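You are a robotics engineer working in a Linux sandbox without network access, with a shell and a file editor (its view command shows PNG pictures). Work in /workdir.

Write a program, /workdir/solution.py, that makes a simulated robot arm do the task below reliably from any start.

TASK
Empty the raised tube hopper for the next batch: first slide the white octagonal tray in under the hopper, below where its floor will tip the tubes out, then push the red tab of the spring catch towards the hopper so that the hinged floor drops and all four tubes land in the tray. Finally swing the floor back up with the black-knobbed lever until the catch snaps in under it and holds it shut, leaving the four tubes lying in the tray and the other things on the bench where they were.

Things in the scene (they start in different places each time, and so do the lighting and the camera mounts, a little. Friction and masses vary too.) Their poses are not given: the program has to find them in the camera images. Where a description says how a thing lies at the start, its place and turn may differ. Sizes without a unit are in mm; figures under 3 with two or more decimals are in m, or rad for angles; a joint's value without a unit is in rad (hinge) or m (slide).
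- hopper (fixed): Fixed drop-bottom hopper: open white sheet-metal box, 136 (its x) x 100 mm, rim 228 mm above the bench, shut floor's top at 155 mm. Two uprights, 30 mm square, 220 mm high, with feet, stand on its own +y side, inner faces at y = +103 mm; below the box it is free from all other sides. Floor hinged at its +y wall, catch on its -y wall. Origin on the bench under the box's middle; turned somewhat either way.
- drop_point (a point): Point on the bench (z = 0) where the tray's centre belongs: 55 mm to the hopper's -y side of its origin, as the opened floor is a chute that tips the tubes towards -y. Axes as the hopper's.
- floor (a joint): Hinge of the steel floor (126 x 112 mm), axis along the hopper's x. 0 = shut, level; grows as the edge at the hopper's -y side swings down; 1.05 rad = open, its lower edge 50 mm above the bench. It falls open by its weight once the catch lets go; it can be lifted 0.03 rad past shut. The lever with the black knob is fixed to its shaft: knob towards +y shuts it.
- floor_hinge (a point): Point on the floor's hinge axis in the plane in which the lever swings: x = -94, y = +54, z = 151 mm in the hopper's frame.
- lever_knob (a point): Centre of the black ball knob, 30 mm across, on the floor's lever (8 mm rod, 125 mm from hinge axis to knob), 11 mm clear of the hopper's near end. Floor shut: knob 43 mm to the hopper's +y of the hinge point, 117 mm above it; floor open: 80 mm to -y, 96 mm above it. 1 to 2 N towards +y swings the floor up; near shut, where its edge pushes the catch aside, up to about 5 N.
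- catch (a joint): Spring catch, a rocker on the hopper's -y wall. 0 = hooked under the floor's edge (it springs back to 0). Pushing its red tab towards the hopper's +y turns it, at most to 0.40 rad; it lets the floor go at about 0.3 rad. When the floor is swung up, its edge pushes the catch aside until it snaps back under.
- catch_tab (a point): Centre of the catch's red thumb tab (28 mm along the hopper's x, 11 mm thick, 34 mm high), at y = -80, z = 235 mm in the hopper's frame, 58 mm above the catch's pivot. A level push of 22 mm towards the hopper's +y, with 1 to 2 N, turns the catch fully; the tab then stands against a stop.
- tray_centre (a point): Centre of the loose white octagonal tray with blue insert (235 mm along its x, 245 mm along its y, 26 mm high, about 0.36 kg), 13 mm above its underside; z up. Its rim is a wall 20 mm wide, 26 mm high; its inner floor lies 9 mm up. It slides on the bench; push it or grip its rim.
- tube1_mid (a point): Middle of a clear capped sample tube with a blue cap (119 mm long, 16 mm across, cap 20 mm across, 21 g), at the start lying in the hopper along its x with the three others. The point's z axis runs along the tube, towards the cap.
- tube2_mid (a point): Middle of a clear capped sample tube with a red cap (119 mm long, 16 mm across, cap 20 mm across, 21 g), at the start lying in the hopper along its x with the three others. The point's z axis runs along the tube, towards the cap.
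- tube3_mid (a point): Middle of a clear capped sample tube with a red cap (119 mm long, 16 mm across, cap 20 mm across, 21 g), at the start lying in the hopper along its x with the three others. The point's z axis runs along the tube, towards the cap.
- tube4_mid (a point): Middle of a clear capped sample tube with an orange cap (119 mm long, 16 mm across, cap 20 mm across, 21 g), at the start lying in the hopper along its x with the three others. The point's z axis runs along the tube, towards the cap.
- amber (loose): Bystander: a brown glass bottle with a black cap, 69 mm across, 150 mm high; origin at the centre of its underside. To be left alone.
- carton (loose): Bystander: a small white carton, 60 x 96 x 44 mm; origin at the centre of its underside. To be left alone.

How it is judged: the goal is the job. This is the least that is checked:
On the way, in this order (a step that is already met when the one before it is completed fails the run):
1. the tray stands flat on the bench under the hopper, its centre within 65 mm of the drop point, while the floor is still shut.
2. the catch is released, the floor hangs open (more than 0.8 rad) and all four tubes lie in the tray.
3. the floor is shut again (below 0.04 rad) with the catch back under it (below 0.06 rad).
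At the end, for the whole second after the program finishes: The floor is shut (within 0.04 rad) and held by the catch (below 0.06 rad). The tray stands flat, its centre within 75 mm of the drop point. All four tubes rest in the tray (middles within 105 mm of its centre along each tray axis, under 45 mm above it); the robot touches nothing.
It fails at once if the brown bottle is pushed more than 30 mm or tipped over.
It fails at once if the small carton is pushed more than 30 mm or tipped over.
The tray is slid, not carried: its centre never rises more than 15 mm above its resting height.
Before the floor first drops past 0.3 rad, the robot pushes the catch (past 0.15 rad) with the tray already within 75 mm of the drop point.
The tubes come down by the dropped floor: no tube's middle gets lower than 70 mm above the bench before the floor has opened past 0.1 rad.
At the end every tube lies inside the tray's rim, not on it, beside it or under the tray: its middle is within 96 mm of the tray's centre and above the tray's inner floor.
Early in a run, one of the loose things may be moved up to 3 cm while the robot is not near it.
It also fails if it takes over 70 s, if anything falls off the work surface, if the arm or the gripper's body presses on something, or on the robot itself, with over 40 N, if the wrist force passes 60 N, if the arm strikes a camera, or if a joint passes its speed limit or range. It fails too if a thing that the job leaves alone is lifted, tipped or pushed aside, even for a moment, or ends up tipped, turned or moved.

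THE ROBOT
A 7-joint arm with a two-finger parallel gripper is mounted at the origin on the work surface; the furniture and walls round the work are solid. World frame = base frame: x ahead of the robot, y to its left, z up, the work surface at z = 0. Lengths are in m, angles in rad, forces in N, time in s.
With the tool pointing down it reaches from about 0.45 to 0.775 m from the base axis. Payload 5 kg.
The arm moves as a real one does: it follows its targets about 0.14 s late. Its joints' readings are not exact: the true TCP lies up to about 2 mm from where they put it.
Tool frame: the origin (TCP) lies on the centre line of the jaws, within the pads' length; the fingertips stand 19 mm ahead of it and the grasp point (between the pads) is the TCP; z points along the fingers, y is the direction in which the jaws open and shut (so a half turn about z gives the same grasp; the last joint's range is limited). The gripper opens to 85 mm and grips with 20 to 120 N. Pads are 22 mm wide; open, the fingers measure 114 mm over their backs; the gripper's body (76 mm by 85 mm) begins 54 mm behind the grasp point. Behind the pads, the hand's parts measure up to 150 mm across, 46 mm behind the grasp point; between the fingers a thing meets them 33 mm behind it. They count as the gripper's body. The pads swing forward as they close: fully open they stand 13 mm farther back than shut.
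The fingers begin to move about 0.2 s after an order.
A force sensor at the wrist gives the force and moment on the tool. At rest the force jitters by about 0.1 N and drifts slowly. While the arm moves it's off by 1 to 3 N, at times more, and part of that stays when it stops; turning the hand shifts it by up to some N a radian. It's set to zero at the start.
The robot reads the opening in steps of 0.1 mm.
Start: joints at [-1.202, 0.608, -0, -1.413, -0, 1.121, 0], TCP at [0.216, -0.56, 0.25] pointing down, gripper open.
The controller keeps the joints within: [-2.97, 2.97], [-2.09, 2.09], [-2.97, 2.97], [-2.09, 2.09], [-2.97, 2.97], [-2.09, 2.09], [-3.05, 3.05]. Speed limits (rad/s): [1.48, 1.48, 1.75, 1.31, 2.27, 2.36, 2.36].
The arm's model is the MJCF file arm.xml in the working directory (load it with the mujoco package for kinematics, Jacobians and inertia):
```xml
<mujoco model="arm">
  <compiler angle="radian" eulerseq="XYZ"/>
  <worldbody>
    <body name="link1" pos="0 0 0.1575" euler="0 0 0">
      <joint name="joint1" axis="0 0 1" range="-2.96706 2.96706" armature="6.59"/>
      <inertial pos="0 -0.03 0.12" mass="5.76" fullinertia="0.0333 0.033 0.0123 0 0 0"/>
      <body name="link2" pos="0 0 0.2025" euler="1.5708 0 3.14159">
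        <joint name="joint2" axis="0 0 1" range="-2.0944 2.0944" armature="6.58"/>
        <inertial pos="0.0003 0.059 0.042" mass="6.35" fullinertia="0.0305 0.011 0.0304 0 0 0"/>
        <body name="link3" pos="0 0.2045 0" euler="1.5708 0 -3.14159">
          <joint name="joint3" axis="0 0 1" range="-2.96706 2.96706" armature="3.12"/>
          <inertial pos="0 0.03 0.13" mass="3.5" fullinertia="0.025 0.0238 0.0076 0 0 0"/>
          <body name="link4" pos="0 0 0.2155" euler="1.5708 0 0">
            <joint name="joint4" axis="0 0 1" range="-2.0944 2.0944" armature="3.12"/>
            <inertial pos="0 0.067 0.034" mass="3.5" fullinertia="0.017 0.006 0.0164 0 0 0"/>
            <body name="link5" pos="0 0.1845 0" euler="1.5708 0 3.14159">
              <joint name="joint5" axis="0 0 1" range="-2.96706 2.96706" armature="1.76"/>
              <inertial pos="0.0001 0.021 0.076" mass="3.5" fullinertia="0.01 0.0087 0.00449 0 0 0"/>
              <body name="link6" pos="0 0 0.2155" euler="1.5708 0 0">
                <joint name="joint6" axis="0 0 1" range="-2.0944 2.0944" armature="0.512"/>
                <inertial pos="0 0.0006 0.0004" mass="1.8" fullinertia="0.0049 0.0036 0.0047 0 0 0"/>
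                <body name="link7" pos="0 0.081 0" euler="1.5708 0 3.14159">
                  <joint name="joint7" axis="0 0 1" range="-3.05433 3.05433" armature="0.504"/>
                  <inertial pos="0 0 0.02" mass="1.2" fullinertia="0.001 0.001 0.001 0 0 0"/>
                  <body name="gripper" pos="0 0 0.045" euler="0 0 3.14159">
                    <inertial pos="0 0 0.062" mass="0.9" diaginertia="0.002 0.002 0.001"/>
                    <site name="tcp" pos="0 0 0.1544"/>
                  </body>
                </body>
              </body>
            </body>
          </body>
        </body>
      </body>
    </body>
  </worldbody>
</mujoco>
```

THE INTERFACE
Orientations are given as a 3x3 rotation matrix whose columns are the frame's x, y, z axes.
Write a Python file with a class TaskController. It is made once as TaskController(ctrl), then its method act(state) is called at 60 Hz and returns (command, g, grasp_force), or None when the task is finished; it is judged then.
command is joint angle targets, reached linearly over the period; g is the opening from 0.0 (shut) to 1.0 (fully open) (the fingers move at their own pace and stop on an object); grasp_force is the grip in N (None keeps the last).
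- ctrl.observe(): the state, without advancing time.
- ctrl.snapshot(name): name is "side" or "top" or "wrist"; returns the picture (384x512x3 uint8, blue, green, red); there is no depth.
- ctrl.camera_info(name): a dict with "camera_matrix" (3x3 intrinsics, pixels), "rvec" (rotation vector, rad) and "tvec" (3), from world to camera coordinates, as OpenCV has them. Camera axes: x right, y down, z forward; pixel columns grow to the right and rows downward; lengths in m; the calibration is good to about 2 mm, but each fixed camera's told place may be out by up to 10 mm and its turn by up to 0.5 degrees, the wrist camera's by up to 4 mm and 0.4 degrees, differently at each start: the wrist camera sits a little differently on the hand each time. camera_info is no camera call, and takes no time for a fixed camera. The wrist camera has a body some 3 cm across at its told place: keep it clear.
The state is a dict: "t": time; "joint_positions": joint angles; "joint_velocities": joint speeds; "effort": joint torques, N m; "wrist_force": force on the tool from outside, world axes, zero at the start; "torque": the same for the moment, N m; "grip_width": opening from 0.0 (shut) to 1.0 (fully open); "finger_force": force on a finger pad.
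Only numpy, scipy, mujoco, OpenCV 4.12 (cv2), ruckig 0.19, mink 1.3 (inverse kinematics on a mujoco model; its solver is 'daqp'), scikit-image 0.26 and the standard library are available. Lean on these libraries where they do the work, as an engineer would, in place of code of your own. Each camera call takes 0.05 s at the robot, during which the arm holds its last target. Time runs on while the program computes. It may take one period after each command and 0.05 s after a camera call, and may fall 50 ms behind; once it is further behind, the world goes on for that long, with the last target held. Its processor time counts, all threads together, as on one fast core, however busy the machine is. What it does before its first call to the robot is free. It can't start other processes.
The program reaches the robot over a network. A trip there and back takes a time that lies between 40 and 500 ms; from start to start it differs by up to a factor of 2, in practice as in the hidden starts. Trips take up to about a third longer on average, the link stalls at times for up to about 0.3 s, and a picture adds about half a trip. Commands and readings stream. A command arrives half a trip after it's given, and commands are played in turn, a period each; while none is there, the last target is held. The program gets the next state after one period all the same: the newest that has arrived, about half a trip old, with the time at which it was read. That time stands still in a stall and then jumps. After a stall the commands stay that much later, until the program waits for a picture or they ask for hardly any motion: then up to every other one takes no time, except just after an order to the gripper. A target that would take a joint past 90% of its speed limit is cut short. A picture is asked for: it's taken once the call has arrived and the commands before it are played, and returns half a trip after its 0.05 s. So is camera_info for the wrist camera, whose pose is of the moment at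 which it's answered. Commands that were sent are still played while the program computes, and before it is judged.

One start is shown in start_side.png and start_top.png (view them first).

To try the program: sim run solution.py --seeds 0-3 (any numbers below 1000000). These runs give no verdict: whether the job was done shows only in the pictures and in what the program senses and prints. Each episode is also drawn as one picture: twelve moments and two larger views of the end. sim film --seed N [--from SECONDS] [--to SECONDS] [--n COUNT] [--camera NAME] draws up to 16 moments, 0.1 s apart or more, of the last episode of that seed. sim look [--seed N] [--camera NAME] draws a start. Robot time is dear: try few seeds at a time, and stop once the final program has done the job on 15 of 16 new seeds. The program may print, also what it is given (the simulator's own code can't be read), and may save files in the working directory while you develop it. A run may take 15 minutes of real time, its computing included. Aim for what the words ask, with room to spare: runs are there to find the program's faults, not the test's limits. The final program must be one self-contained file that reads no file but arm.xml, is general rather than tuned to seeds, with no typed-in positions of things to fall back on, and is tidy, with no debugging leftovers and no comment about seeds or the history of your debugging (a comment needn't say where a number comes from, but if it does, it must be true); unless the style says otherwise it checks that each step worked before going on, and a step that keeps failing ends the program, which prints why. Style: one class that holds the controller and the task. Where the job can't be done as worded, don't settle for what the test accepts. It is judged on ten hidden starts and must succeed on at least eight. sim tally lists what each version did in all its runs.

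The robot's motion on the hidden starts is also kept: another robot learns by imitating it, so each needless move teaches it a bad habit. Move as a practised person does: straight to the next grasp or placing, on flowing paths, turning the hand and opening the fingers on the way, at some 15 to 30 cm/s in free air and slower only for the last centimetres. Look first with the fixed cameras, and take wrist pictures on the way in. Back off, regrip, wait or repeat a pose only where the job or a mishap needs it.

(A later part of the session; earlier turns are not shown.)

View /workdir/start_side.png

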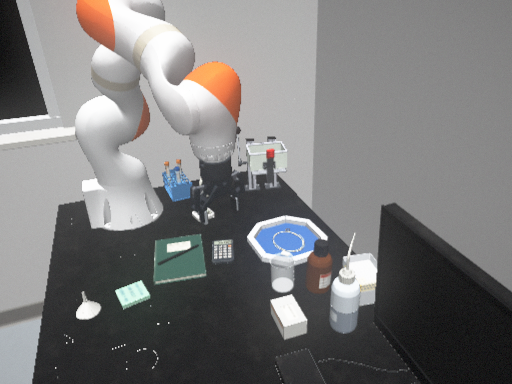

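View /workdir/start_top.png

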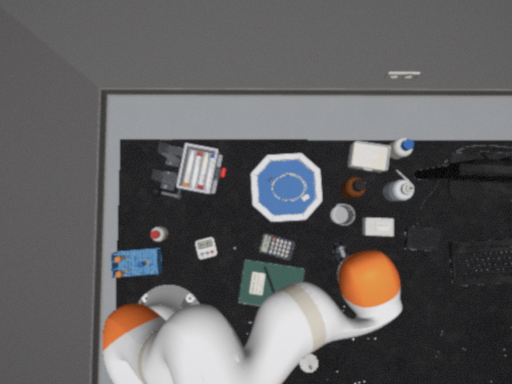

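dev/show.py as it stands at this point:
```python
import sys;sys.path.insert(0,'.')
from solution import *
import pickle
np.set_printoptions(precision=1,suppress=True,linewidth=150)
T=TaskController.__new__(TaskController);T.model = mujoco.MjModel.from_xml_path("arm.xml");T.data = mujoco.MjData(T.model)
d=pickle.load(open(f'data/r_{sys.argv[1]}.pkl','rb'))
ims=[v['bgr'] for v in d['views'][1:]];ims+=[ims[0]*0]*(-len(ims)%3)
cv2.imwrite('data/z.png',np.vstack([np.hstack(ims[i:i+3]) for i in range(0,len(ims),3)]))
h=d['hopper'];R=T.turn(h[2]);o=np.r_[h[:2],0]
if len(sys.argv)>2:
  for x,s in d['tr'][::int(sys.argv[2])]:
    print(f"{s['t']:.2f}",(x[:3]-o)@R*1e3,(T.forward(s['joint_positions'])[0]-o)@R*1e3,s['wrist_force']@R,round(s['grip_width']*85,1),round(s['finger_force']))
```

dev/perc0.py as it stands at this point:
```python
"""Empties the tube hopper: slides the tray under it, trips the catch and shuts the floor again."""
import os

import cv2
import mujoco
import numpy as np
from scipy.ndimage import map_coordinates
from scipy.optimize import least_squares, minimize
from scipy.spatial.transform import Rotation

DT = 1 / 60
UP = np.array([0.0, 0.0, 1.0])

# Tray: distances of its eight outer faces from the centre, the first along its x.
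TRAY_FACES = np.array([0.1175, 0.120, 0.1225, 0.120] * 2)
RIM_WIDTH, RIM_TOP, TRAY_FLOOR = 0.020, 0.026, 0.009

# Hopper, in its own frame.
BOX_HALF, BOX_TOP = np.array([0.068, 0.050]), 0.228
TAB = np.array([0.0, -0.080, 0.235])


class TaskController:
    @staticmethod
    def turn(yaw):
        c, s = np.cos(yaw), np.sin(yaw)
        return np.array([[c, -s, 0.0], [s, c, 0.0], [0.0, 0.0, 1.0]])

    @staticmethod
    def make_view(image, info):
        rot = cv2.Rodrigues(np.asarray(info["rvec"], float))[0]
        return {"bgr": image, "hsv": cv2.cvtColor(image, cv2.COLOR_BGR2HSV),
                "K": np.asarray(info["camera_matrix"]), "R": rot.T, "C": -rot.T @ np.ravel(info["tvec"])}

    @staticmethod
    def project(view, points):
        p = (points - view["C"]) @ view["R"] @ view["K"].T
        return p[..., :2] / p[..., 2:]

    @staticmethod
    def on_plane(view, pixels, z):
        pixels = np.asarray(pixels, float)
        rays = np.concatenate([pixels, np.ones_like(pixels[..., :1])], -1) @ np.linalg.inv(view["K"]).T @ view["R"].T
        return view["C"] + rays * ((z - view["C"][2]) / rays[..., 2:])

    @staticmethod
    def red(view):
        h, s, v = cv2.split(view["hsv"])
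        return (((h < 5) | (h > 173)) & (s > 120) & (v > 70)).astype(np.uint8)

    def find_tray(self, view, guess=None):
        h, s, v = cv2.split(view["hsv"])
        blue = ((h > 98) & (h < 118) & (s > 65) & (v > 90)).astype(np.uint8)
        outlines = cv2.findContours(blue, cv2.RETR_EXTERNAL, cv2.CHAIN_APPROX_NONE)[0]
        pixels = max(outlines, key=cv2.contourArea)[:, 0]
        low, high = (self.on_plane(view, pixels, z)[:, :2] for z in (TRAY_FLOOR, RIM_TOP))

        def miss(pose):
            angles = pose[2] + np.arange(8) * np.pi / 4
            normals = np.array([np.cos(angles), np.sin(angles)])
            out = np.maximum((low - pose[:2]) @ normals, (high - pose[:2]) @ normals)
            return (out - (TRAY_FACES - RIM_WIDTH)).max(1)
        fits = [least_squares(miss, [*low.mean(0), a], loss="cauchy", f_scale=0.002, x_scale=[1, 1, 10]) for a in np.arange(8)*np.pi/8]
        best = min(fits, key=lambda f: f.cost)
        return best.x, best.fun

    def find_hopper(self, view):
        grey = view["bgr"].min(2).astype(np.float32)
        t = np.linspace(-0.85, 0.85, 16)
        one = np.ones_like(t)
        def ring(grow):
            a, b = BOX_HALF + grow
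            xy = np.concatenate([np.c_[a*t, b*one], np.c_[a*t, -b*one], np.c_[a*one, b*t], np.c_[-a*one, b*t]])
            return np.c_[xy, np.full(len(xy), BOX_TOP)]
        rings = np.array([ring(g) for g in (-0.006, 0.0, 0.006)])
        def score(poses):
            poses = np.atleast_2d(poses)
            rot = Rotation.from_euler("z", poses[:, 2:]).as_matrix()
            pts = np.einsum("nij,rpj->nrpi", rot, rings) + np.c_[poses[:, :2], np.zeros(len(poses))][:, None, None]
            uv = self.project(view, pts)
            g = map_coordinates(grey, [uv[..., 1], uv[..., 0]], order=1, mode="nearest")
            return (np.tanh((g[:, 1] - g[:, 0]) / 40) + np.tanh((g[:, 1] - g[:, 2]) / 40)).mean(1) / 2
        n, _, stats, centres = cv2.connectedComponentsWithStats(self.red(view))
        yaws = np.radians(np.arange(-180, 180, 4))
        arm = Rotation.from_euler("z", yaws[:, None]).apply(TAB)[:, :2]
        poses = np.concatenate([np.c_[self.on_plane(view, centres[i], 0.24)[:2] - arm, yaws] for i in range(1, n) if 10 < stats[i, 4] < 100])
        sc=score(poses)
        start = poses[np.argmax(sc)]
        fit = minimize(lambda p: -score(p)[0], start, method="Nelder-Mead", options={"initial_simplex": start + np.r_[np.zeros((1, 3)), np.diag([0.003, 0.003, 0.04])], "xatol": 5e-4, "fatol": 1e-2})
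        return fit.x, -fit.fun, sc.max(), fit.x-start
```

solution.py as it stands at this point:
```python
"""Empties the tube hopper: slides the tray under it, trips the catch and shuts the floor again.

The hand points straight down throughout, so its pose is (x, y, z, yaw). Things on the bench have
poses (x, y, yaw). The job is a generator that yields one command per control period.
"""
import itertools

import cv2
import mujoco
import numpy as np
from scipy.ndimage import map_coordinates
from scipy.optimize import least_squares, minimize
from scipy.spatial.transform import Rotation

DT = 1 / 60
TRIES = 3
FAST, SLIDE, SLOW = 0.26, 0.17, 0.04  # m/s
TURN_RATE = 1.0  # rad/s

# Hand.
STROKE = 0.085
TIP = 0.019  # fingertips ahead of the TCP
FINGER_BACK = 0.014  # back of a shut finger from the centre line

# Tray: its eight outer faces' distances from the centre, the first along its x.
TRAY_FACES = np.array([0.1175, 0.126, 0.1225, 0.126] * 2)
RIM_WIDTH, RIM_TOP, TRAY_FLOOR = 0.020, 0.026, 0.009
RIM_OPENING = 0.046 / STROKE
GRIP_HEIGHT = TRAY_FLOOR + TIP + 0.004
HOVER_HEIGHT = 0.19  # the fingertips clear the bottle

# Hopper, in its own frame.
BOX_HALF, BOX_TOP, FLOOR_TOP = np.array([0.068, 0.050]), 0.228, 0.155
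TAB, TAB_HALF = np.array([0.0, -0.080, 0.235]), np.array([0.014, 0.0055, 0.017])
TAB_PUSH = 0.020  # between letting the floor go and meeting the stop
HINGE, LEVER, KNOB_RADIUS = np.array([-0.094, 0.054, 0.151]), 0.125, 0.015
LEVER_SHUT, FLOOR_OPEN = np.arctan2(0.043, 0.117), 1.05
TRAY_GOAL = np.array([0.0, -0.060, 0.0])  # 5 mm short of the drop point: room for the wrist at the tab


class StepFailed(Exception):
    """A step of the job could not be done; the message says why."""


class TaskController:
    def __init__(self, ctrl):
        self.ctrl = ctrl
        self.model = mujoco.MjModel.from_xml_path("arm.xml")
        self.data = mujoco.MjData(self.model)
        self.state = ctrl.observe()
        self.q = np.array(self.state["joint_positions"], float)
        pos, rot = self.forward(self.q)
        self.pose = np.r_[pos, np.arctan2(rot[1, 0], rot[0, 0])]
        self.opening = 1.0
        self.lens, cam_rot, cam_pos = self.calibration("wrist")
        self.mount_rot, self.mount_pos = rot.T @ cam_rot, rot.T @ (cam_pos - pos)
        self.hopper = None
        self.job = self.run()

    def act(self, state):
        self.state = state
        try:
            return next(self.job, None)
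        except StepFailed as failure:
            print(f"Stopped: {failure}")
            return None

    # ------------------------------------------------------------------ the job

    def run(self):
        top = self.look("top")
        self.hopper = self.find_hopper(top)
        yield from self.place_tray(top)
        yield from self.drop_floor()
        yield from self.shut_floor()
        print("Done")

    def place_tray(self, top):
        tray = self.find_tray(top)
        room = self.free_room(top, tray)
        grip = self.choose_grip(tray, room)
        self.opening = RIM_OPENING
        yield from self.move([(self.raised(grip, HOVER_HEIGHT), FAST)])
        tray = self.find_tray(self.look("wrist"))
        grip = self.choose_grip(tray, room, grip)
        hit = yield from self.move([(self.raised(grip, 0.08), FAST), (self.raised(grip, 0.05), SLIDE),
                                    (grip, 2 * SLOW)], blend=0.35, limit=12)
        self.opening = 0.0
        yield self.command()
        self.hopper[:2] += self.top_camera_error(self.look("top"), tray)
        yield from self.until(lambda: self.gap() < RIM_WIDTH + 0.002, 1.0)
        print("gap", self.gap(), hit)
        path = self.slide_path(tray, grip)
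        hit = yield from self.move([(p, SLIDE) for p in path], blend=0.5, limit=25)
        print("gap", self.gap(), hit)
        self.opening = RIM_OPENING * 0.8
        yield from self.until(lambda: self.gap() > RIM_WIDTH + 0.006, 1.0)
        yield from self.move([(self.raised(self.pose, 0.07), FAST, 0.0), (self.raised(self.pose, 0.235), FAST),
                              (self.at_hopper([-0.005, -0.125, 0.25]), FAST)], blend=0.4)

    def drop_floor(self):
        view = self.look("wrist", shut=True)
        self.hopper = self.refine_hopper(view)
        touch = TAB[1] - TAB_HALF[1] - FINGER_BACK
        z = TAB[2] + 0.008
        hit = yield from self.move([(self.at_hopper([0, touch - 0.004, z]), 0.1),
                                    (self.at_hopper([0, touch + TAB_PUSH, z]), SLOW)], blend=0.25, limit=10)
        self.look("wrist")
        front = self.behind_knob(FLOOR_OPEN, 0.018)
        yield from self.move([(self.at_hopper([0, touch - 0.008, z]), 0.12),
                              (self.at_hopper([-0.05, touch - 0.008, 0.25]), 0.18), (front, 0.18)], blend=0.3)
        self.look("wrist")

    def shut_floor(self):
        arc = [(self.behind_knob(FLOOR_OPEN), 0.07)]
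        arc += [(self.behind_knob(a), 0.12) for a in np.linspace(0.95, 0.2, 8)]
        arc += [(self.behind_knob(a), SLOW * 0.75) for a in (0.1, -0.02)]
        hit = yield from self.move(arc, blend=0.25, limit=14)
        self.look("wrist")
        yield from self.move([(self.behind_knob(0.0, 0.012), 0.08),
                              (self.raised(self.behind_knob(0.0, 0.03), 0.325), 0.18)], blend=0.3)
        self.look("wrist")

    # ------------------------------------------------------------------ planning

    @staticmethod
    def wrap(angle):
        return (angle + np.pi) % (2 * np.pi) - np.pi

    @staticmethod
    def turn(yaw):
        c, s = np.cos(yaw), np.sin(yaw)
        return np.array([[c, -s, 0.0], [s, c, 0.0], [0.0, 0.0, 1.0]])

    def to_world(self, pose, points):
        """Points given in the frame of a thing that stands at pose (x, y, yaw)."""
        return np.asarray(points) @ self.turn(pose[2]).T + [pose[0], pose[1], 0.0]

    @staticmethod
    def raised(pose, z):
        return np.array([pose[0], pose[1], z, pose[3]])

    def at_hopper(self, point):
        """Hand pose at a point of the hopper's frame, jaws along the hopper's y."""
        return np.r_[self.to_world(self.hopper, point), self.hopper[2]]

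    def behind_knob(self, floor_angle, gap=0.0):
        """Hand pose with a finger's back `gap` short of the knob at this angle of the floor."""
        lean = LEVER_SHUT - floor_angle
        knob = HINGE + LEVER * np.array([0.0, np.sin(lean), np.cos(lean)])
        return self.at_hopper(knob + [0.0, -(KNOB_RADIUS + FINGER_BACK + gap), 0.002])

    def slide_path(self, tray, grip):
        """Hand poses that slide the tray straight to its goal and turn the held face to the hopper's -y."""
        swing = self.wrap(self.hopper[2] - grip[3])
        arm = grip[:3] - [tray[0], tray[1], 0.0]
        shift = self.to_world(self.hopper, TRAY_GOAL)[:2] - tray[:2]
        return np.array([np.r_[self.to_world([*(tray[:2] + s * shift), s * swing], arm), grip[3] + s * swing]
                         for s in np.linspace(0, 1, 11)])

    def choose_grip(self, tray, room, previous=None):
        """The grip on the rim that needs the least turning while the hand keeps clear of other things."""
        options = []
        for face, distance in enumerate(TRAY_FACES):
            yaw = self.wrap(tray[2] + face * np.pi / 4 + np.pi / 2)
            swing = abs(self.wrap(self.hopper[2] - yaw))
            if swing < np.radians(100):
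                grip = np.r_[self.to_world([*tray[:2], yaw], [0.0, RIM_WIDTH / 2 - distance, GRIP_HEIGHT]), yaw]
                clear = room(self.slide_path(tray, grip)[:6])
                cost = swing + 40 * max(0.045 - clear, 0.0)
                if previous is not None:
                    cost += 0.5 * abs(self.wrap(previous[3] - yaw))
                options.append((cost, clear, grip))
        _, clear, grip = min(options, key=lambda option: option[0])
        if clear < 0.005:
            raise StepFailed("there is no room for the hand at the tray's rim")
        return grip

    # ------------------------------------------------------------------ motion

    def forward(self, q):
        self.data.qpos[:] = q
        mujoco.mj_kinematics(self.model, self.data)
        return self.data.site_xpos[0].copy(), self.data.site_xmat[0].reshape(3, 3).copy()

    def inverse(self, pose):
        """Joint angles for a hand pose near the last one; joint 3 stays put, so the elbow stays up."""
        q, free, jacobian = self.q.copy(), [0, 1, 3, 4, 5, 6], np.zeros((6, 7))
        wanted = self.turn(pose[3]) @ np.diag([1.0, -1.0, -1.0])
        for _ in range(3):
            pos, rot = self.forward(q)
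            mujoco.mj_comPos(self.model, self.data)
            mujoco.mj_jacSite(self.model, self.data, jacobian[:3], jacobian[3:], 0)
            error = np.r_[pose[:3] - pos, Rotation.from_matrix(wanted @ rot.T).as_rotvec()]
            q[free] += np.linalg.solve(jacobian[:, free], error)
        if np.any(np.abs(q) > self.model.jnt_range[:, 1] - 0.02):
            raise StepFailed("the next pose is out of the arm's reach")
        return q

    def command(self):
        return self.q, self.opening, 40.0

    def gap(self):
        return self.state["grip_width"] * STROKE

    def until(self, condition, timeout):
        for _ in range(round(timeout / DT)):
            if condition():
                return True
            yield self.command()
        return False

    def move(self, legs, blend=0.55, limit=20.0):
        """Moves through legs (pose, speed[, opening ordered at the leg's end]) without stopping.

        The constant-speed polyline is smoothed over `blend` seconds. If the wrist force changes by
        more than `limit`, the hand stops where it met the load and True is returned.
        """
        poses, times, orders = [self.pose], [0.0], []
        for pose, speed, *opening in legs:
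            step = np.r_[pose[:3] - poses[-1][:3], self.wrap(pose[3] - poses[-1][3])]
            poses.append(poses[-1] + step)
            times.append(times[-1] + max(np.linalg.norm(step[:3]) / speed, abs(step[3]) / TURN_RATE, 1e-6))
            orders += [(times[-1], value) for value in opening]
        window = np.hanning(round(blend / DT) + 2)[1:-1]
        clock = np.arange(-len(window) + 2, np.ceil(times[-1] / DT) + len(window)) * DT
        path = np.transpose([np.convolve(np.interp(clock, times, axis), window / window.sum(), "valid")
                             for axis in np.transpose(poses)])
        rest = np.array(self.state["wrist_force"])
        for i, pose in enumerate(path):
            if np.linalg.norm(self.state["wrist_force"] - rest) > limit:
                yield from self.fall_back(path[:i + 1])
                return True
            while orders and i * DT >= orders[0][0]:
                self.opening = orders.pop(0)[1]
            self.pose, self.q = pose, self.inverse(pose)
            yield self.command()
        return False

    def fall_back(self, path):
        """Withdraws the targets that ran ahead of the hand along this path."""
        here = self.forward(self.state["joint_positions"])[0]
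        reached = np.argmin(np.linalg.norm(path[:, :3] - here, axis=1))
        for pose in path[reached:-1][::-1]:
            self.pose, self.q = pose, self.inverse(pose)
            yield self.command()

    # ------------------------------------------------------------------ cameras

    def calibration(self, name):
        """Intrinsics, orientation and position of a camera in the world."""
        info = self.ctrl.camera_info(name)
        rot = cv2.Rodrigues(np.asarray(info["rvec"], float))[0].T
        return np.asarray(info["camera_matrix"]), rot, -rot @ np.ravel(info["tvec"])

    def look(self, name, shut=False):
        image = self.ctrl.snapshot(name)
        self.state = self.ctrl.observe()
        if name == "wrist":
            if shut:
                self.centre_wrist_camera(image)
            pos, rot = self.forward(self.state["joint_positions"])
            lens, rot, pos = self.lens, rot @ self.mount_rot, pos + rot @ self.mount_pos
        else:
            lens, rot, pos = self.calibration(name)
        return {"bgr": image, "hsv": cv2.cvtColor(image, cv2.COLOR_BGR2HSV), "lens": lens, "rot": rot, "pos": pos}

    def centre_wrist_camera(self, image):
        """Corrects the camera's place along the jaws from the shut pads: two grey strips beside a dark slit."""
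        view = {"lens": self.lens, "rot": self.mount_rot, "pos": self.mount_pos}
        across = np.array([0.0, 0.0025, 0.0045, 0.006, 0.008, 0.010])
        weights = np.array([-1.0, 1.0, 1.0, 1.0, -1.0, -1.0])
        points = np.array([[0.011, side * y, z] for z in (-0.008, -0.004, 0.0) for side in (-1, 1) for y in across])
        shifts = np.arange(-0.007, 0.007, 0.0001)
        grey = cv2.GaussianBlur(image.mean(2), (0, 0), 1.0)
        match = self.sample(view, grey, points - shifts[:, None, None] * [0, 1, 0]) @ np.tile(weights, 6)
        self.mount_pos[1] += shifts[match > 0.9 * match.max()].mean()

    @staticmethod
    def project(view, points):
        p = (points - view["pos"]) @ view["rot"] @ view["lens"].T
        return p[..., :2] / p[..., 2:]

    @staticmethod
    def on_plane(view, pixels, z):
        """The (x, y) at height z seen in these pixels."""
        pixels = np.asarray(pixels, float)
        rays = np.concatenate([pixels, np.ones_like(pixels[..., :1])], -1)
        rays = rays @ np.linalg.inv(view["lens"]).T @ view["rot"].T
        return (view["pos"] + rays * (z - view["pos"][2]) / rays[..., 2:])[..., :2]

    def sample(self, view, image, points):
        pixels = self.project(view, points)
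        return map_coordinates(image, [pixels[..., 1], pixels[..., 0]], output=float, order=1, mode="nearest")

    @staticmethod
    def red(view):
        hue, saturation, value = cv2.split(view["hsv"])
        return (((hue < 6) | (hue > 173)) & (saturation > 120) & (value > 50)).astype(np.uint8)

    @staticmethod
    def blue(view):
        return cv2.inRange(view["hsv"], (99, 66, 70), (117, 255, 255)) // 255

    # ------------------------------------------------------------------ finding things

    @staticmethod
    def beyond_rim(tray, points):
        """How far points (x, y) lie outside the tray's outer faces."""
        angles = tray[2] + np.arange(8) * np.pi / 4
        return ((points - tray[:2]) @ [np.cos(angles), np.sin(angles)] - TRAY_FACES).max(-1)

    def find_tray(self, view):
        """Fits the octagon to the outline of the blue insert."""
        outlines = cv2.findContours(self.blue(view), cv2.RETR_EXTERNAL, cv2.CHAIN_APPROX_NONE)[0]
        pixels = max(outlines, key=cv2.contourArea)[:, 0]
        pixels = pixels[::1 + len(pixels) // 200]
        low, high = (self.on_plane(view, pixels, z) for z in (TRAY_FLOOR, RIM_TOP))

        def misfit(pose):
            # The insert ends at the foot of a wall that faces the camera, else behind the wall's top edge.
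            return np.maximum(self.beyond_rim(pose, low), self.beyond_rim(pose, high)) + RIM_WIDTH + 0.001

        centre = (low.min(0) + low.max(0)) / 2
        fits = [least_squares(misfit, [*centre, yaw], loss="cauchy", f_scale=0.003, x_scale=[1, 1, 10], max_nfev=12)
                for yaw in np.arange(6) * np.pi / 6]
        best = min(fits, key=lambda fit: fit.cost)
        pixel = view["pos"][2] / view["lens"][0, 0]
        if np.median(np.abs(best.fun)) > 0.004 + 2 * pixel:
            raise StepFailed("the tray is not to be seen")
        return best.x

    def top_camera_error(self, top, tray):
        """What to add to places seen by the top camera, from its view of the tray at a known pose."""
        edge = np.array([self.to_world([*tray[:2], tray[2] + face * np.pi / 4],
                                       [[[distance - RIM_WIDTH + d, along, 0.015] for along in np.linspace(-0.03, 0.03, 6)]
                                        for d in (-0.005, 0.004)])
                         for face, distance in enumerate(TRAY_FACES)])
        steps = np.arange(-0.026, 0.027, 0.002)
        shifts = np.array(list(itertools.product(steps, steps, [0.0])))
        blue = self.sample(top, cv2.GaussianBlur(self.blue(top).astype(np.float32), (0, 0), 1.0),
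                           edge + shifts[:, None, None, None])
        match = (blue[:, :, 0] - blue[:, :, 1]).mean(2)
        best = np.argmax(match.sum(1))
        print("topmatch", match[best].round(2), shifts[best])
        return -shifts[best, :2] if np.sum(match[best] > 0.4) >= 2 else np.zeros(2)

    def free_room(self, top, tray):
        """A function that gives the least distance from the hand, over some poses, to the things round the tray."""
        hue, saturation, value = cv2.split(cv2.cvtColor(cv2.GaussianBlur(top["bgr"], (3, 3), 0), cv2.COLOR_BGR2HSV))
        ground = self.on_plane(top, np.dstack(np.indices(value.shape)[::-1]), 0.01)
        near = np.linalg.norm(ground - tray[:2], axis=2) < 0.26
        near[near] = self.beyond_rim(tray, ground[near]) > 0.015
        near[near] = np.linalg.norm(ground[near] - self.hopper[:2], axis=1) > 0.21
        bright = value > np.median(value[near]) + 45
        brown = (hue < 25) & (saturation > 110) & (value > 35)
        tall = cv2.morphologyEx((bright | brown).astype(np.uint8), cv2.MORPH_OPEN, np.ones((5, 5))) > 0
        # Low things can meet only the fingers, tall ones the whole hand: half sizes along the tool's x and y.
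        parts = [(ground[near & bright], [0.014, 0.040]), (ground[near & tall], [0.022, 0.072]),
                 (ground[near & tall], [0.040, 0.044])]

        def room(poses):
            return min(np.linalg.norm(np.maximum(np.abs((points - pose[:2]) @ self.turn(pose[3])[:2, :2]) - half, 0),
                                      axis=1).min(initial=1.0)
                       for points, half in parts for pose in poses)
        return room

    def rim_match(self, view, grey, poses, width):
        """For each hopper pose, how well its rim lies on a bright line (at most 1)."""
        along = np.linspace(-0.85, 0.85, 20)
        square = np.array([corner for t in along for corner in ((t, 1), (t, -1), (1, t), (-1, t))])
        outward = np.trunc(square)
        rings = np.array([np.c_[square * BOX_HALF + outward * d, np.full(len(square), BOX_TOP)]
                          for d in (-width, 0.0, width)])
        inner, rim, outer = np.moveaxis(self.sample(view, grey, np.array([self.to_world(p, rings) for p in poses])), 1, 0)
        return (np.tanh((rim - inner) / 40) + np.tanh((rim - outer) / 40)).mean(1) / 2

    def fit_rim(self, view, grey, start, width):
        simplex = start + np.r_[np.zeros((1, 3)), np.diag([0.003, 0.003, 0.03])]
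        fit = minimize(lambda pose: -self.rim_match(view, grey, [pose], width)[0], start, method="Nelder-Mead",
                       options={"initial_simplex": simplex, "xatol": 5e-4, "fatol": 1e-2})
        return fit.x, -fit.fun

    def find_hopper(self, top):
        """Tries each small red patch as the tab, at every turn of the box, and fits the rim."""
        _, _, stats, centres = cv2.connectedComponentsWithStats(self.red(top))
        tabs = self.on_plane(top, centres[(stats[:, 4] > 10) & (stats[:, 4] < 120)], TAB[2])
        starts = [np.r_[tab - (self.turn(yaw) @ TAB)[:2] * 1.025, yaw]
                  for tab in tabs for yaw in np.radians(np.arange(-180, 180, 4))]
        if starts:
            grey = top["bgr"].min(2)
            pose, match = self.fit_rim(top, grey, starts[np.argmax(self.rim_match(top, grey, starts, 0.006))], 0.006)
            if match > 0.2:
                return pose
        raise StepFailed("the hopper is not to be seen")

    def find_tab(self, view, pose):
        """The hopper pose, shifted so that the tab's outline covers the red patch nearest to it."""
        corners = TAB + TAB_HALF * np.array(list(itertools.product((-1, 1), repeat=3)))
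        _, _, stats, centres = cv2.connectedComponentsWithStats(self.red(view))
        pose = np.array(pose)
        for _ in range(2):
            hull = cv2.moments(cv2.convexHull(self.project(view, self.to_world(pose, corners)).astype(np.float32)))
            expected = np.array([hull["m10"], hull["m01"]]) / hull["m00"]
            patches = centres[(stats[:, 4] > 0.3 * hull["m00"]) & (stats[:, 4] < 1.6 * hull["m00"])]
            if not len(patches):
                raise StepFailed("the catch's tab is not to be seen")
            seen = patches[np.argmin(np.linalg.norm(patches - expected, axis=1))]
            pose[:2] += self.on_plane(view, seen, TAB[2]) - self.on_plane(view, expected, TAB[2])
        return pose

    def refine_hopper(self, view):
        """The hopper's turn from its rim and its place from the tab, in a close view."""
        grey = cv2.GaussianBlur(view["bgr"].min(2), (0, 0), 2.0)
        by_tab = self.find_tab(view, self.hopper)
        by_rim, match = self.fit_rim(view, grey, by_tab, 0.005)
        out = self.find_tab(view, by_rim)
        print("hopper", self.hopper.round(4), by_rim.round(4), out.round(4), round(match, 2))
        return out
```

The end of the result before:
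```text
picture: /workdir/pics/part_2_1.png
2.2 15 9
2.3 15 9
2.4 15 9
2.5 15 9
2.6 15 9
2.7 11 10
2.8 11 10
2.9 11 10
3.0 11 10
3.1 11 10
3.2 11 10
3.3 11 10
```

```bash
cd /workdir; python - <<'E'
s=open('solution.py').read()
def rep(a,b,new):
    global s
    i=s.index(a);j=s.index(b,i);s=s[:i]+new+s[j:]
rep('HOVER_HEIGHT =','\n\n# Hopper','TRAVEL_HEIGHT, HOVER_HEIGHT = 0.19, 0.09  # fingertips above the bottle; just above the rim')
s=s.replace('TRAY_GOAL =','KNOB_GAP = 0.060  # opening of the jaws round the knob\nTRAY_GOAL =',1)
rep('        room = self.free_room(top, tray)','        self.opening = 0.0\n','''        things = self.find_obstacles(top, tray)
        grip = self.choose_grip(tray, things)
        self.opening = RIM_OPENING
        over = self.raised(grip, TRAVEL_HEIGHT)
        over[:2] -= 0.03 * self.unit(over[:2] - self.pose[:2])
        yield from self.move([(over, FAST), (self.raised(grip, HOVER_HEIGHT), FAST)])
        view = self.look("wrist")
        old = tray
        tray = self.find_tray(view, tray)
        print("tray", old.round(3), tray.round(3))
        things["tall"] = np.r_[things["tall"], self.on_plane(view, self.pixels(self.brown(view))[::20], 0.0)]
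        grip = self.choose_grip(tray, things, grip)
        hit = yield from self.move([(self.raised(grip, 0.06), SLIDE), (grip, 2 * SLOW)], blend=0.3, limit=12)
''')
rep('        front = self.behind_knob','    # ------------------------------------------------------------------ planning','''        above = self.raised(self.round_knob(FLOOR_OPEN, 0.010), 0.292)
        yield from self.move([(self.at_hopper([0, touch, z + 0.012]), 0.12),
                              (self.at_hopper([-0.025, touch, 0.285]), 0.2, KNOB_GAP / STROKE), (above, 0.2)], blend=0.35)
        view = self.look("wrist")
        self.hopper, match = self.fit_rim(view, cv2.GaussianBlur(view["bgr"].min(2), (0, 0), 2.0), self.hopper, 0.005)
        print("rim", self.hopper.round(4), match, self.find_tab(view, self.hopper).round(4))

    def shut_floor(self):
        arc = [(self.round_knob(FLOOR_OPEN, 0.009), 0.15), (self.round_knob(FLOOR_OPEN), 0.07)]
        arc += [(self.round_knob(a), 0.13) for a in np.linspace(0.95, 0.2, 8)]
        arc += [(self.round_knob(a), SLOW * 0.75) for a in (0.1, -0.02)]
        hit = yield from self.move(arc, blend=0.25, limit=14)
        self.look("wrist")
        yield from self.move([(self.round_knob(0.0, 0.008), 0.08),
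                              (self.raised(self.round_knob(0.0, 0.018), 0.325), 0.18)], blend=0.3)
        self.look("wrist")

''')
rep('    def behind_knob','    def slide_path','''    def round_knob(self, floor_angle, gap=0.0):
        """Hand pose with the jaws round the knob and the pushing pad `gap` short of it.

        The hand rises relative to the knob as the lever turns, so that the ball rolls on the pad.
        """
        lean = LEVER_SHUT - floor_angle
        knob = HINGE + LEVER * np.array([0.0, np.sin(lean), np.cos(lean)])
        return self.at_hopper(knob + [0.0, KNOB_GAP / 2 - KNOB_RADIUS - gap, 0.006 - KNOB_RADIUS * floor_angle])

''')
s=s.replace('''    @staticmethod
    def turn(''','''    @staticmethod
    def unit(vector):
        return vector / max(np.linalg.norm(vector), 1e-9)

    @staticmethod
    def turn(''')
s=s.replace('def choose_grip(self, tray, room, previous=None):','def choose_grip(self, tray, things, previous=None):').replace('room(self.slide_path(tray, grip)[:6])','self.clearance(things, self.slide_path(tray, grip)[:6])')
s=s.replace('cost += 0.5 * abs(self.wrap(previous[3] - yaw))','cost += 1.5 * abs(self.wrap(previous[3] - yaw))')
s=s.replace('''    def choose_grip(''','''    def clearance(self, things, poses):
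        """Least distance from the hand to other things: low ones can meet only the fingers."""
        outlines = (("low", [0.014, 0.040]), ("tall", [0.022, 0.072]), ("tall", [0.040, 0.044]))
        gaps = [np.abs((things[kind] - pose[:2]) @ self.turn(pose[3])[:2, :2]) - half
                for kind, half in outlines for pose in poses]
        return np.linalg.norm(np.maximum(np.concatenate(gaps), 0.0), axis=1).min(initial=1.0)

    def choose_grip(''')
rep('    def free_room','    def rim_match','''    def find_obstacles(self, top, tray):
        """Bench places near the tray that something covers; the bottle and large bright things count as tall."""
        value = cv2.GaussianBlur(top["hsv"][..., 2], (3, 3), 0)
        ground = self.on_plane(top, np.dstack(np.indices(value.shape)[::-1]), 0.01)
        near = np.linalg.norm(ground - tray[:2], axis=2) < 0.29
        near[near] = self.beyond_rim(tray, ground[near]) > 0.015
        near[near] = np.linalg.norm(ground[near] - self.hopper[:2], axis=1) > 0.21
        bright = value > np.median(value[near]) + 45
        tall = cv2.morphologyEx(bright.astype(np.uint8), cv2.MORPH_OPEN, np.ones((5, 5))) | self.brown(top)
        return {"low": ground[near & bright], "tall": ground[near & (tall > 0)]}

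''')
s=s.replace('''    @staticmethod
    def blue(''','''    @staticmethod
    def brown(view):
        blue, _, red = cv2.split(cv2.blur(view["bgr"], (3, 3)).astype(int))
        mask = (red - blue > 16) & (red > 1.25 * blue) & (view["hsv"][..., 0] < 20) & (red < 190)
        return cv2.morphologyEx(mask.astype(np.uint8), cv2.MORPH_OPEN, np.ones((3, 3)))

    @staticmethod
    def pixels(mask):
        return np.argwhere(mask)[:, ::-1]

    @staticmethod
    def blue(''')
s=s.replace('def find_tray(self, view):','def find_tray(self, view, guess=None):')
s=s.replace('''        pixels = pixels[::1''','''        pixels = pixels[np.all((pixels > 1) & (pixels < [510, view["last_row"]]), axis=1)]
        pixels = pixels[::1''')
s=s.replace('centre = (low.min(0) + low.max(0)) / 2','centre = (low.min(0) + low.max(0)) / 2 if guess is None else guess[:2]')
rep('        if name == "wrist":\n            if shut','    def centre_wrist','''        view = {"bgr": image, "hsv": cv2.cvtColor(image, cv2.COLOR_BGR2HSV), "last_row": image.shape[0] - 2}
        if name == "wrist":
            if shut:
                self.centre_wrist_camera(image)
            pos, rot = self.forward(self.state["joint_positions"])
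            view.update(lens=self.lens, rot=rot @ self.mount_rot, pos=pos + rot @ self.mount_pos)
            view["last_row"] = self.project(view, pos + rot @ [0.015, 0.0, TIP])[1]  # the fingers fill the rest
        else:
            view["lens"], view["rot"], view["pos"] = self.calibration(name)
        return view

''')
s=s.replace('np.full(len(square), BOX_TOP)','np.full(len(square), BOX_TOP - 0.002)')
s=s.replace('''        out = self.find_tab(view, by_rim)
''','''        across = self.turn(by_rim[2])[:, 1]
        out = by_rim + across * (across @ (self.find_tab(view, by_rim) - by_rim))
''')
s=s.replace("return self.q, self.opening, 40.0","return self.q, self.opening, 30.0")
open('solution.py','w').write(s)
s=open('dev/hook.py').read()
s=s.replace("        return v\n","        self.save()\n        return v\n    def save(self):\n        if self.state['t']>9:\n            self.log['hopper']=self.hopper;key=abs(int(self.log['views'][0]['pos'][0]*1e6))\n            pickle.dump(self.log,open(f'/workdir/data/r_{key}.pkl','wb'))\n")
open('dev/hook.py','w').write(s)
E
cat solution.py dev/hook.py > dev/dbg.py; sim run dev/dbg.py --seeds 1; ls -t data | head -3
```

```text
seed 1: stopped at 11.88 s: the force at the wrist passed 60 N (11.88 s, 0.09 s of it while the program computed)
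  peaks (forces smoothed over 0.04 s; joint_speed as a share of its limit): {'wrist_N': 61.76, 'joint_speed': 0.33}
  printed:
    tray [ 0.45  -0.207  2.011] [ 0.457 -0.215  0.415]
    topmatch [0.64 0.74 0.61 0.01 0.   0.   0.01 0.44] [-0.006  0.004  0.   ]
    gap 0.021633196721311476 False
    gap 0.019229508196721312 False
    hopper [0.544  0.0253 0.0453] [0.541  0.0247 0.0557] [0.5413 0.0197 0.0557] 0.46
    rim [0.5433 0.0215 0.0593] 0.59860989422175 [0.541  0.0192 0.0593]
seed 1 drawn, picture: /workdir/pics/film_8_1.png
1 run
r_356535.pkl
z.png
e_0.574.png
```

```bash
cd /workdir; python dev/show.py 356535 5; sim film --seed 1 --from 10.8 --to 11.9 --n 12 --camera wrist
```

View /workdir/data/z.png

View /workdir/pics/part_3_1.png

```text
0.04 [-360.9 -560.7  250.3] [-360.9 -560.7  250.3] [-0.2  0.   0.1] 85.0 0
0.40 [-360.6 -560.4  250.2] [-360.9 -560.7  250.3] [ 0.2 -0.  -0.1] 85.0 0
0.48 [-358.8 -558.4  249.6] [-360.9 -560.7  250.3] [ 0.  -0.1 -0. ] 85.0 0
0.57 [-353.7 -552.8  248. ] [-360.7 -560.6  250.3] [ 0.  -0.1  0.4] 85.0 0
0.65 [-344.6 -542.7  245.1] [-359.9 -559.7  250. ] [-0.4 -0.4 -0.2] 79.4 0
0.73 [-332.3 -529.   241.1] [-357.1 -556.5  249. ] [-1.4 -0.6 -0.9] 68.2 0
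0.82 [-318.3 -513.5  236.7] [-350.9 -549.7  247.1] [-1.1 -0.3 -0.2] 56.3 0
0.90 [-304.2 -497.8  232.1] [-341.2 -539.1  244. ] [-0.4 -0.1  0.3] 46.3 0
0.97 [-290.  -482.   227.6] [-330.1 -527.   240.5] [ 1.3 -0.3 -0.2] 46.0 0
1.07 [-275.8 -466.3  223. ] [-315.1 -510.5  235.7] [-0.5  0.5  0.2] 46.0 0
1.15 [-261.6 -450.6  218.5] [-301.1 -495.   231.3] [-0.4  0.3 -1.7] 46.0 0
1.23 [-247.5 -434.8  214. ] [-287.  -479.3  226.7] [ 0.9  1.9 -0.1] 46.0 0
1.32 [-233.3 -419.1  209.4] [-272.8 -463.6  222.2] [1.6 1.4 1.4] 46.0 0
1.40 [-219.1 -403.3  204.9] [-258.7 -447.9  217.7] [ 2.7  2.3 -0.6] 46.0 0
1.48 [-205.  -387.7  200.2] [-244.5 -432.2  213.1] [2.6 2.7 0.7] 46.0 0
1.57 [-191.7 -372.9  194.2] [-230.3 -416.4  208.6] [ 1.8  3.3 -0.7] 46.0 0
1.65 [-180.4 -360.4  185. ] [-216.2 -400.7  204. ] [ 1.5  4.8 -0.3] 46.0 0
1.73 [-171.9 -350.9  171.3] [-202.4 -385.4  198.8] [ 2.4  4.3 -0.1] 46.0 0
1.81 [-165.9 -344.3  153.5] [-190.9 -372.7  192.5] [2.4 5.5 2.2] 46.0 0
1.90 [-161.4 -339.3  133.6] [-179.2 -359.8  181.2] [3.7 5.1 2.4] 46.0 0
1.98 [-157.7 -335.2  115.2] [-171.2 -350.9  166.7] [2.6 4.7 1.5] 46.0 0
2.07 [-155.  -332.1  101.4] [-165.3 -344.3  148.9] [2.6 4.7 0.3] 46.0 0
2.15 [-153.4 -330.4   93.5] [-160.9 -339.2  130.3] [ 3.2  5.9 -1. ] 46.0 0
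2.23 [-152.8 -329.7   90.5] [-157.4 -335.1  113.8] [ 4.7  4.7 -1.8] 46.0 0
2.32 [-152.7 -329.6   90. ] [-155.  -332.2  101.6] [ 3.6  4.8 -1.1] 46.0 0
2.58 [-152.6 -329.6   89.9] [-152.8 -329.6   90.4] [2.4 4.4 0. ] 46.0 0
2.67 [-152.3 -330.3   86.8] [-152.7 -329.6   90.1] [ 2.4  4.2 -0. ] 46.0 0
2.75 [-151.  -332.4   77.3] [-152.7 -329.6   90. ] [2.5 4.1 0.3] 46.0 0
2.83 [-149.6 -335.    65.1] [-152.5 -330.    88.7] [2.4 4.6 1.3] 46.0 0
2.92 [-148.9 -336.2   55.6] [-151.7 -331.2   83.4] [1.8 4.1 1.3] 46.0 0
3.00 [-148.8 -336.3   48.6] [-150.5 -333.3   73.9] [1.6 3.7 0.2] 46.0 0
3.08 [-148.8 -336.3   41.9] [-149.5 -335.    63.6] [ 2.4  3.5 -1.2] 46.0 0
3.17 [-148.8 -336.3   35.9] [-149.1 -335.9   55. ] [ 2.4  3.8 -0.2] 46.0 0
3.25 [-148.8 -336.3   32.6] [-148.9 -336.2   47.7] [ 3.2  4.5 -0.9] 46.0 0
3.33 [-148.8 -336.3   32. ] [-148.8 -336.3   41.7] [ 2.2  4.3 -0.5] 46.0 0
3.60 [-148.8 -336.3   32. ] [-148.8 -336.3   32.3] [ 2.9  4.2 -0.6] 46.0 0
3.68 [-148.8 -336.3   32. ] [-148.8 -336.3   32.1] [ 2.9  4.1 -0.3] 43.6 0
3.77 [-148.8 -336.3   32. ] [-148.8 -336.3   32. ] [ 2.7  4.3 -0.5] 31.6 0
3.85 [-148.8 -336.3   32. ] [-148.8 -336.5   32.1] [ 2.8 10.2 24.4] 19.3 26
3.93 [-148.4 -335.9   32. ] [-148.7 -336.5   32.2] [2.3 4.2 6.3] 19.2 29
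4.02 [-146.4 -333.8   32. ] [-148.7 -336.5   32.2] [2.4 4.1 6.3] 19.2 29
4.10 [-141.6 -328.6   32. ] [-148.6 -336.3   32.2] [1.  2.1 5.6] 19.2 29
4.18 [-133.9 -320.4   32. ] [-147.6 -335.4   32.2] [0.4 0.9 5.8] 19.2 29
4.27 [-124.7 -310.4   32. ] [-144.8 -332.3   32.2] [0.6 0.5 6. ] 19.2 29
4.35 [-115.1 -300.    32. ] [-139.3 -326.5   32.2] [0.5 0.7 6.4] 19.2 29
4.43 [-105.5 -289.5   32. ] [-131.5 -318.2   32.2] [0.6 1.1 6.5] 19.2 29
4.52 [ -96.  -279.1   32. ] [-122.5 -308.6   32.2] [1.6 2.2 6.7] 19.2 29
4.60 [ -86.5 -268.6   32. ] [-113.1 -298.4   32.2] [1.9 1.4 7.1] 19.2 29
4.68 [ -77.  -258.1   32. ] [-103.6 -288.    32.2] [1.5 1.3 5.9] 19.2 29
4.77 [ -67.5 -247.5   32. ] [ -94.1 -277.6   32.2] [1.3 1.9 6.7] 19.2 29
4.85 [ -58.1 -237.    32. ] [ -84.6 -267.1   32.2] [1.6 2.4 7.2] 19.2 29
4.93 [ -48.7 -226.4   32. ] [ -75.1 -256.5   32.2] [0.4 2.3 7.1] 19.2 29
5.02 [ -39.3 -215.7   32. ] [ -65.6 -246.    32.2] [0.5 1.8 8.5] 19.2 29
5.10 [ -30.  -205.1   32. ] [ -56.2 -235.5   32.2] [1.  3.3 7.4] 19.2 30
5.18 [ -20.7 -194.5   32. ] [ -46.8 -224.9   32.2] [0.8 2.6 8.8] 19.2 30
5.27 [ -12.3 -184.8   32. ] [ -37.4 -214.2   32.2] [1.1 2.9 7.1] 19.2 30
5.35 [  -6.1 -177.5   32. ] [ -28.1 -203.6   32.2] [0.3 1.6 8.6] 19.2 30
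5.43 [  -2.7 -173.6   32. ] [ -19.2 -193.3   32.2] [1.2 3.  7.5] 19.2 30
5.52 [  -1.6 -172.4   32. ] [ -11.5 -184.4   32.2] [1.3 4.  9.8] 19.2 30
5.60 [  -1.5 -172.2   32. ] [  -6.1 -178.1   32.3] [1.  4.8 8.7] 19.2 30
5.68 [  -1.5 -172.2   32. ] [  -3.1 -174.6   32.2] [1.1 4.  8.9] 19.2 30
5.77 [  -1.5 -172.2   32. ] [  -1.9 -173.2   32.3] [0.5 3.4 9.3] 19.2 30
5.85 [  -1.5 -172.2   32. ] [  -1.6 -172.7   32.3] [0.4 3.  9.3] 19.2 30
5.93 [  -1.5 -172.2   32. ] [  -1.5 -172.5   32.2] [ 1.9  6.4 -0.5] 21.6 0
6.02 [  -1.5 -172.2   32.3] [  -1.5 -172.3   32. ] [ 2.1  6.3 -0.1] 33.7 0
6.10 [  -1.5 -172.2   35.7] [  -1.5 -172.2   32. ] [1.9 6.2 0.3] 36.8 0
6.18 [  -1.5 -172.2   46.5] [  -1.5 -172.2   32.1] [ 2.1  6.  -0.2] 36.8 0
6.27 [  -1.5 -172.2   64.8] [  -1.6 -172.2   33.6] [ 1.9  6.4 -1. ] 36.8 0
6.35 [  -1.5 -172.2   86.2] [  -1.7 -172.2   39.5] [ 1.7  6.  -2.8] 36.8 0
6.43 [  -1.5 -172.2  107.8] [  -1.7 -172.2   52.1] [ 3.2  7.1 -1.5] 34.4 0
6.52 [  -1.5 -172.2  129.5] [  -1.5 -172.2   70.1] [ 2.1  5.7 -1. ] 22.4 0
6.60 [  -1.5 -172.2  151.2] [  -1.3 -172.3   90.6] [ 2.2  6.5 -1.2] 9.9 0
6.68 [  -1.5 -172.2  172.8] [  -1.2 -172.3  112. ] [ 1.   5.  -0.3] 0.2 0
6.77 [  -1.5 -172.2  194.5] [  -1.2 -172.3  133.5] [2.2 5.8 0.4] 0.0 0
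6.85 [  -1.7 -170.6  214.9] [  -1.2 -172.3  155.1] [ 2.3  6.9 -1.1] 0.0 0
6.93 [  -2.3 -163.1  231. ] [  -1.2 -172.3  176.8] [ 0.6  6.5 -0. ] 0.0 0
7.02 [  -3.5 -148.4  241.1] [  -1.2 -171.7  197.9] [2.3 5.  0.2] 0.0 0
7.10 [  -4.8 -132.8  246.6] [  -1.5 -168.   216.8] [1.9 4.9 1.7] 0.0 0
7.18 [  -5.6 -123.7  249.2] [  -2.3 -158.5  231.2] [1.4 5.2 0.6] 0.0 0
7.27 [  -5.8 -121.3  250. ] [  -3.5 -144.6  240.6] [2.4 5.4 0.9] 0.0 0
7.35 [  -5.8 -121.2  250. ] [  -4.6 -132.3  246. ] [1.1 7.2 1.1] 0.0 0
7.62 [  -5.6 -120.   249.5] [  -5.7 -121.4  249.9] [ 2.1  6.5 -0.2] 0.0 0
7.70 [  -4.5 -115.   247.3] [  -5.8 -121.2  250. ] [2.5 5.9 0.1] 0.0 0
7.78 [  -3.2 -108.1  244.4] [  -5.7 -120.8  249.8] [2.2 5.  0.6] 0.0 0
7.87 [  -2.6 -103.1  243.1] [  -5.1 -118.2  248.7] [1.9 5.3 0.3] 0.0 0
7.95 [ -2.5 -99.6 243. ] [  -4.1 -113.   246.5] [3.3 6.  0.6] 0.0 0
8.03 [ -2.5 -96.3 243. ] [  -3.2 -107.4  244.4] [ 2.   7.1 -0.2] 0.0 0
8.12 [ -2.5 -93.  243. ] [  -2.7 -103.   243.5] [2.2 4.8 2. ] -0.0 1
8.20 [ -2.5 -89.6 243. ] [ -2.5 -99.3 243.2] [2.5 5.5 1.2] -0.0 1
8.28 [ -2.5 -86.3 243. ] [ -2.5 -95.8 243.1] [1.8 5.2 1.5] -0.0 1
8.37 [ -2.4 -83.2 243. ] [ -2.4 -92.4 243.1] [1.9 4.9 1.7] -0.0 1
8.45 [ -2.4 -81.4 243. ] [ -2.4 -89.1 243.1] [2.8 4.7 1.5] -0.0 1
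8.53 [ -2.4 -81.2 243. ] [ -2.4 -85.9 243.1] [1.9 4.6 2.6] -0.0 1
8.80 [ -2.4 -81.5 243.2] [ -2.4 -81.5 243.1] [2.5 4.2 1.2] -0.0 1
8.88 [ -2.4 -84.  244.7] [ -2.4 -81.4 243.1] [2.5 4.1 1.7] -0.0 1
8.97 [ -2.6 -90.  248.4] [ -2.4 -81.6 243.1] [2.6 4.3 0.2] -0.0 1
9.05 [ -4.5 -96.7 254.7] [ -2.5 -82.6 243.7] [ 2.8  5.2 -2.1] -0.0 1
9.13 [ -10.6 -100.4  264.2] [ -2.6 -86.1 245.9] [ 2.3  5.6 -1.6] -0.0 1
9.22 [ -20.3 -100.   275.3] [ -3.4 -91.8 250.3] [ 3.7  5.3 -1.2] -0.0 1
9.30 [-31.1 -94.7 283.2] [ -6.8 -96.9 257.4] [ 4.5  5.2 -1.6] -0.0 0
9.38 [-42.  -84.4 286.4] [-13.6 -99.3 266.9] [ 1.8  4.8 -0.2] -0.0 0
9.47 [-53.  -72.  287.6] [-22.9 -97.6 276.3] [2.4 5.3 0.6] 4.7 0
9.55 [-63.9 -59.5 288.7] [-33.2 -91.2 282.6] [3.2 5.8 1.4] 16.9 0
9.63 [-74.9 -47.  289.8] [-43.9 -81.1 285.9] [1.7 5.5 0.4] 29.4 0
9.72 [-85.4 -35.1 290.9] [-54.8 -69.3 287.6] [2.5 5.8 0.5] 41.8 0
9.80 [-92.9 -26.4 291.7] [-65.8 -56.9 289. ] [2.5 5.4 1.9] 54.1 0
9.88 [-95.9 -23.1 292. ] [-76.5 -44.7 290.1] [2.3 6.3 0.4] 60.0 0
9.97 [-96.2 -22.7 292. ] [-85.9 -34.1 291.1] [ 1.   7.4 -0.9] 60.0 0
10.23 [-96.2 -22.6 290.9] [-95.9 -23.  292. ] [2.5 6.1 0.3] 60.0 0
10.32 [-95.9 -22.3 284. ] [-96.1 -22.8 292. ] [2.7 6.  0. ] 60.0 0
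10.40 [-95.4 -21.8 272. ] [-96.1 -22.7 291.6] [2.7 6.2 0.8] 60.0 0
10.48 [-94.9 -21.3 259.6] [-96.  -22.5 288.2] [3. 6. 2.] 60.0 0
10.57 [-94.4 -20.7 247.3] [-95.6 -22.2 280.1] [2.4 6.4 0.1] 60.0 0
10.65 [-94.1 -18.4 238.9] [-95.1 -21.7 269.1] [ 2.6  6.1 -0. ] 60.0 0
10.73 [-94.  -13.1 237.8] [-94.7 -21.1 257.1] [ 2.   5.9 -0.6] 60.0 0
10.82 [-94.  -6. 242.] [-94.4 -19.9 246.5] [ 1.7  6.6 -1.5] 60.0 0
10.90 [-94.    2.3 248.7] [-94.2 -16.6 240.7] [ 2.6  5.8 -1.1] 60.0 0
10.98 [-94.    9.3 253.7] [-94.2 -11.4 240.5] [ -3.6 -13.5  17.9] 60.1 10
11.07 [-94.    0.6 247.3] [-94.1  -5.5 244.9] [-10.8 -27.5  36.7] 60.1 17
11.15 [-94.   -7.5 240.8] [-93.7   2.2 250.1] [2.1 6.4 4.3] 60.0 2
picture: /workdir/pics/part_3_1.png
```

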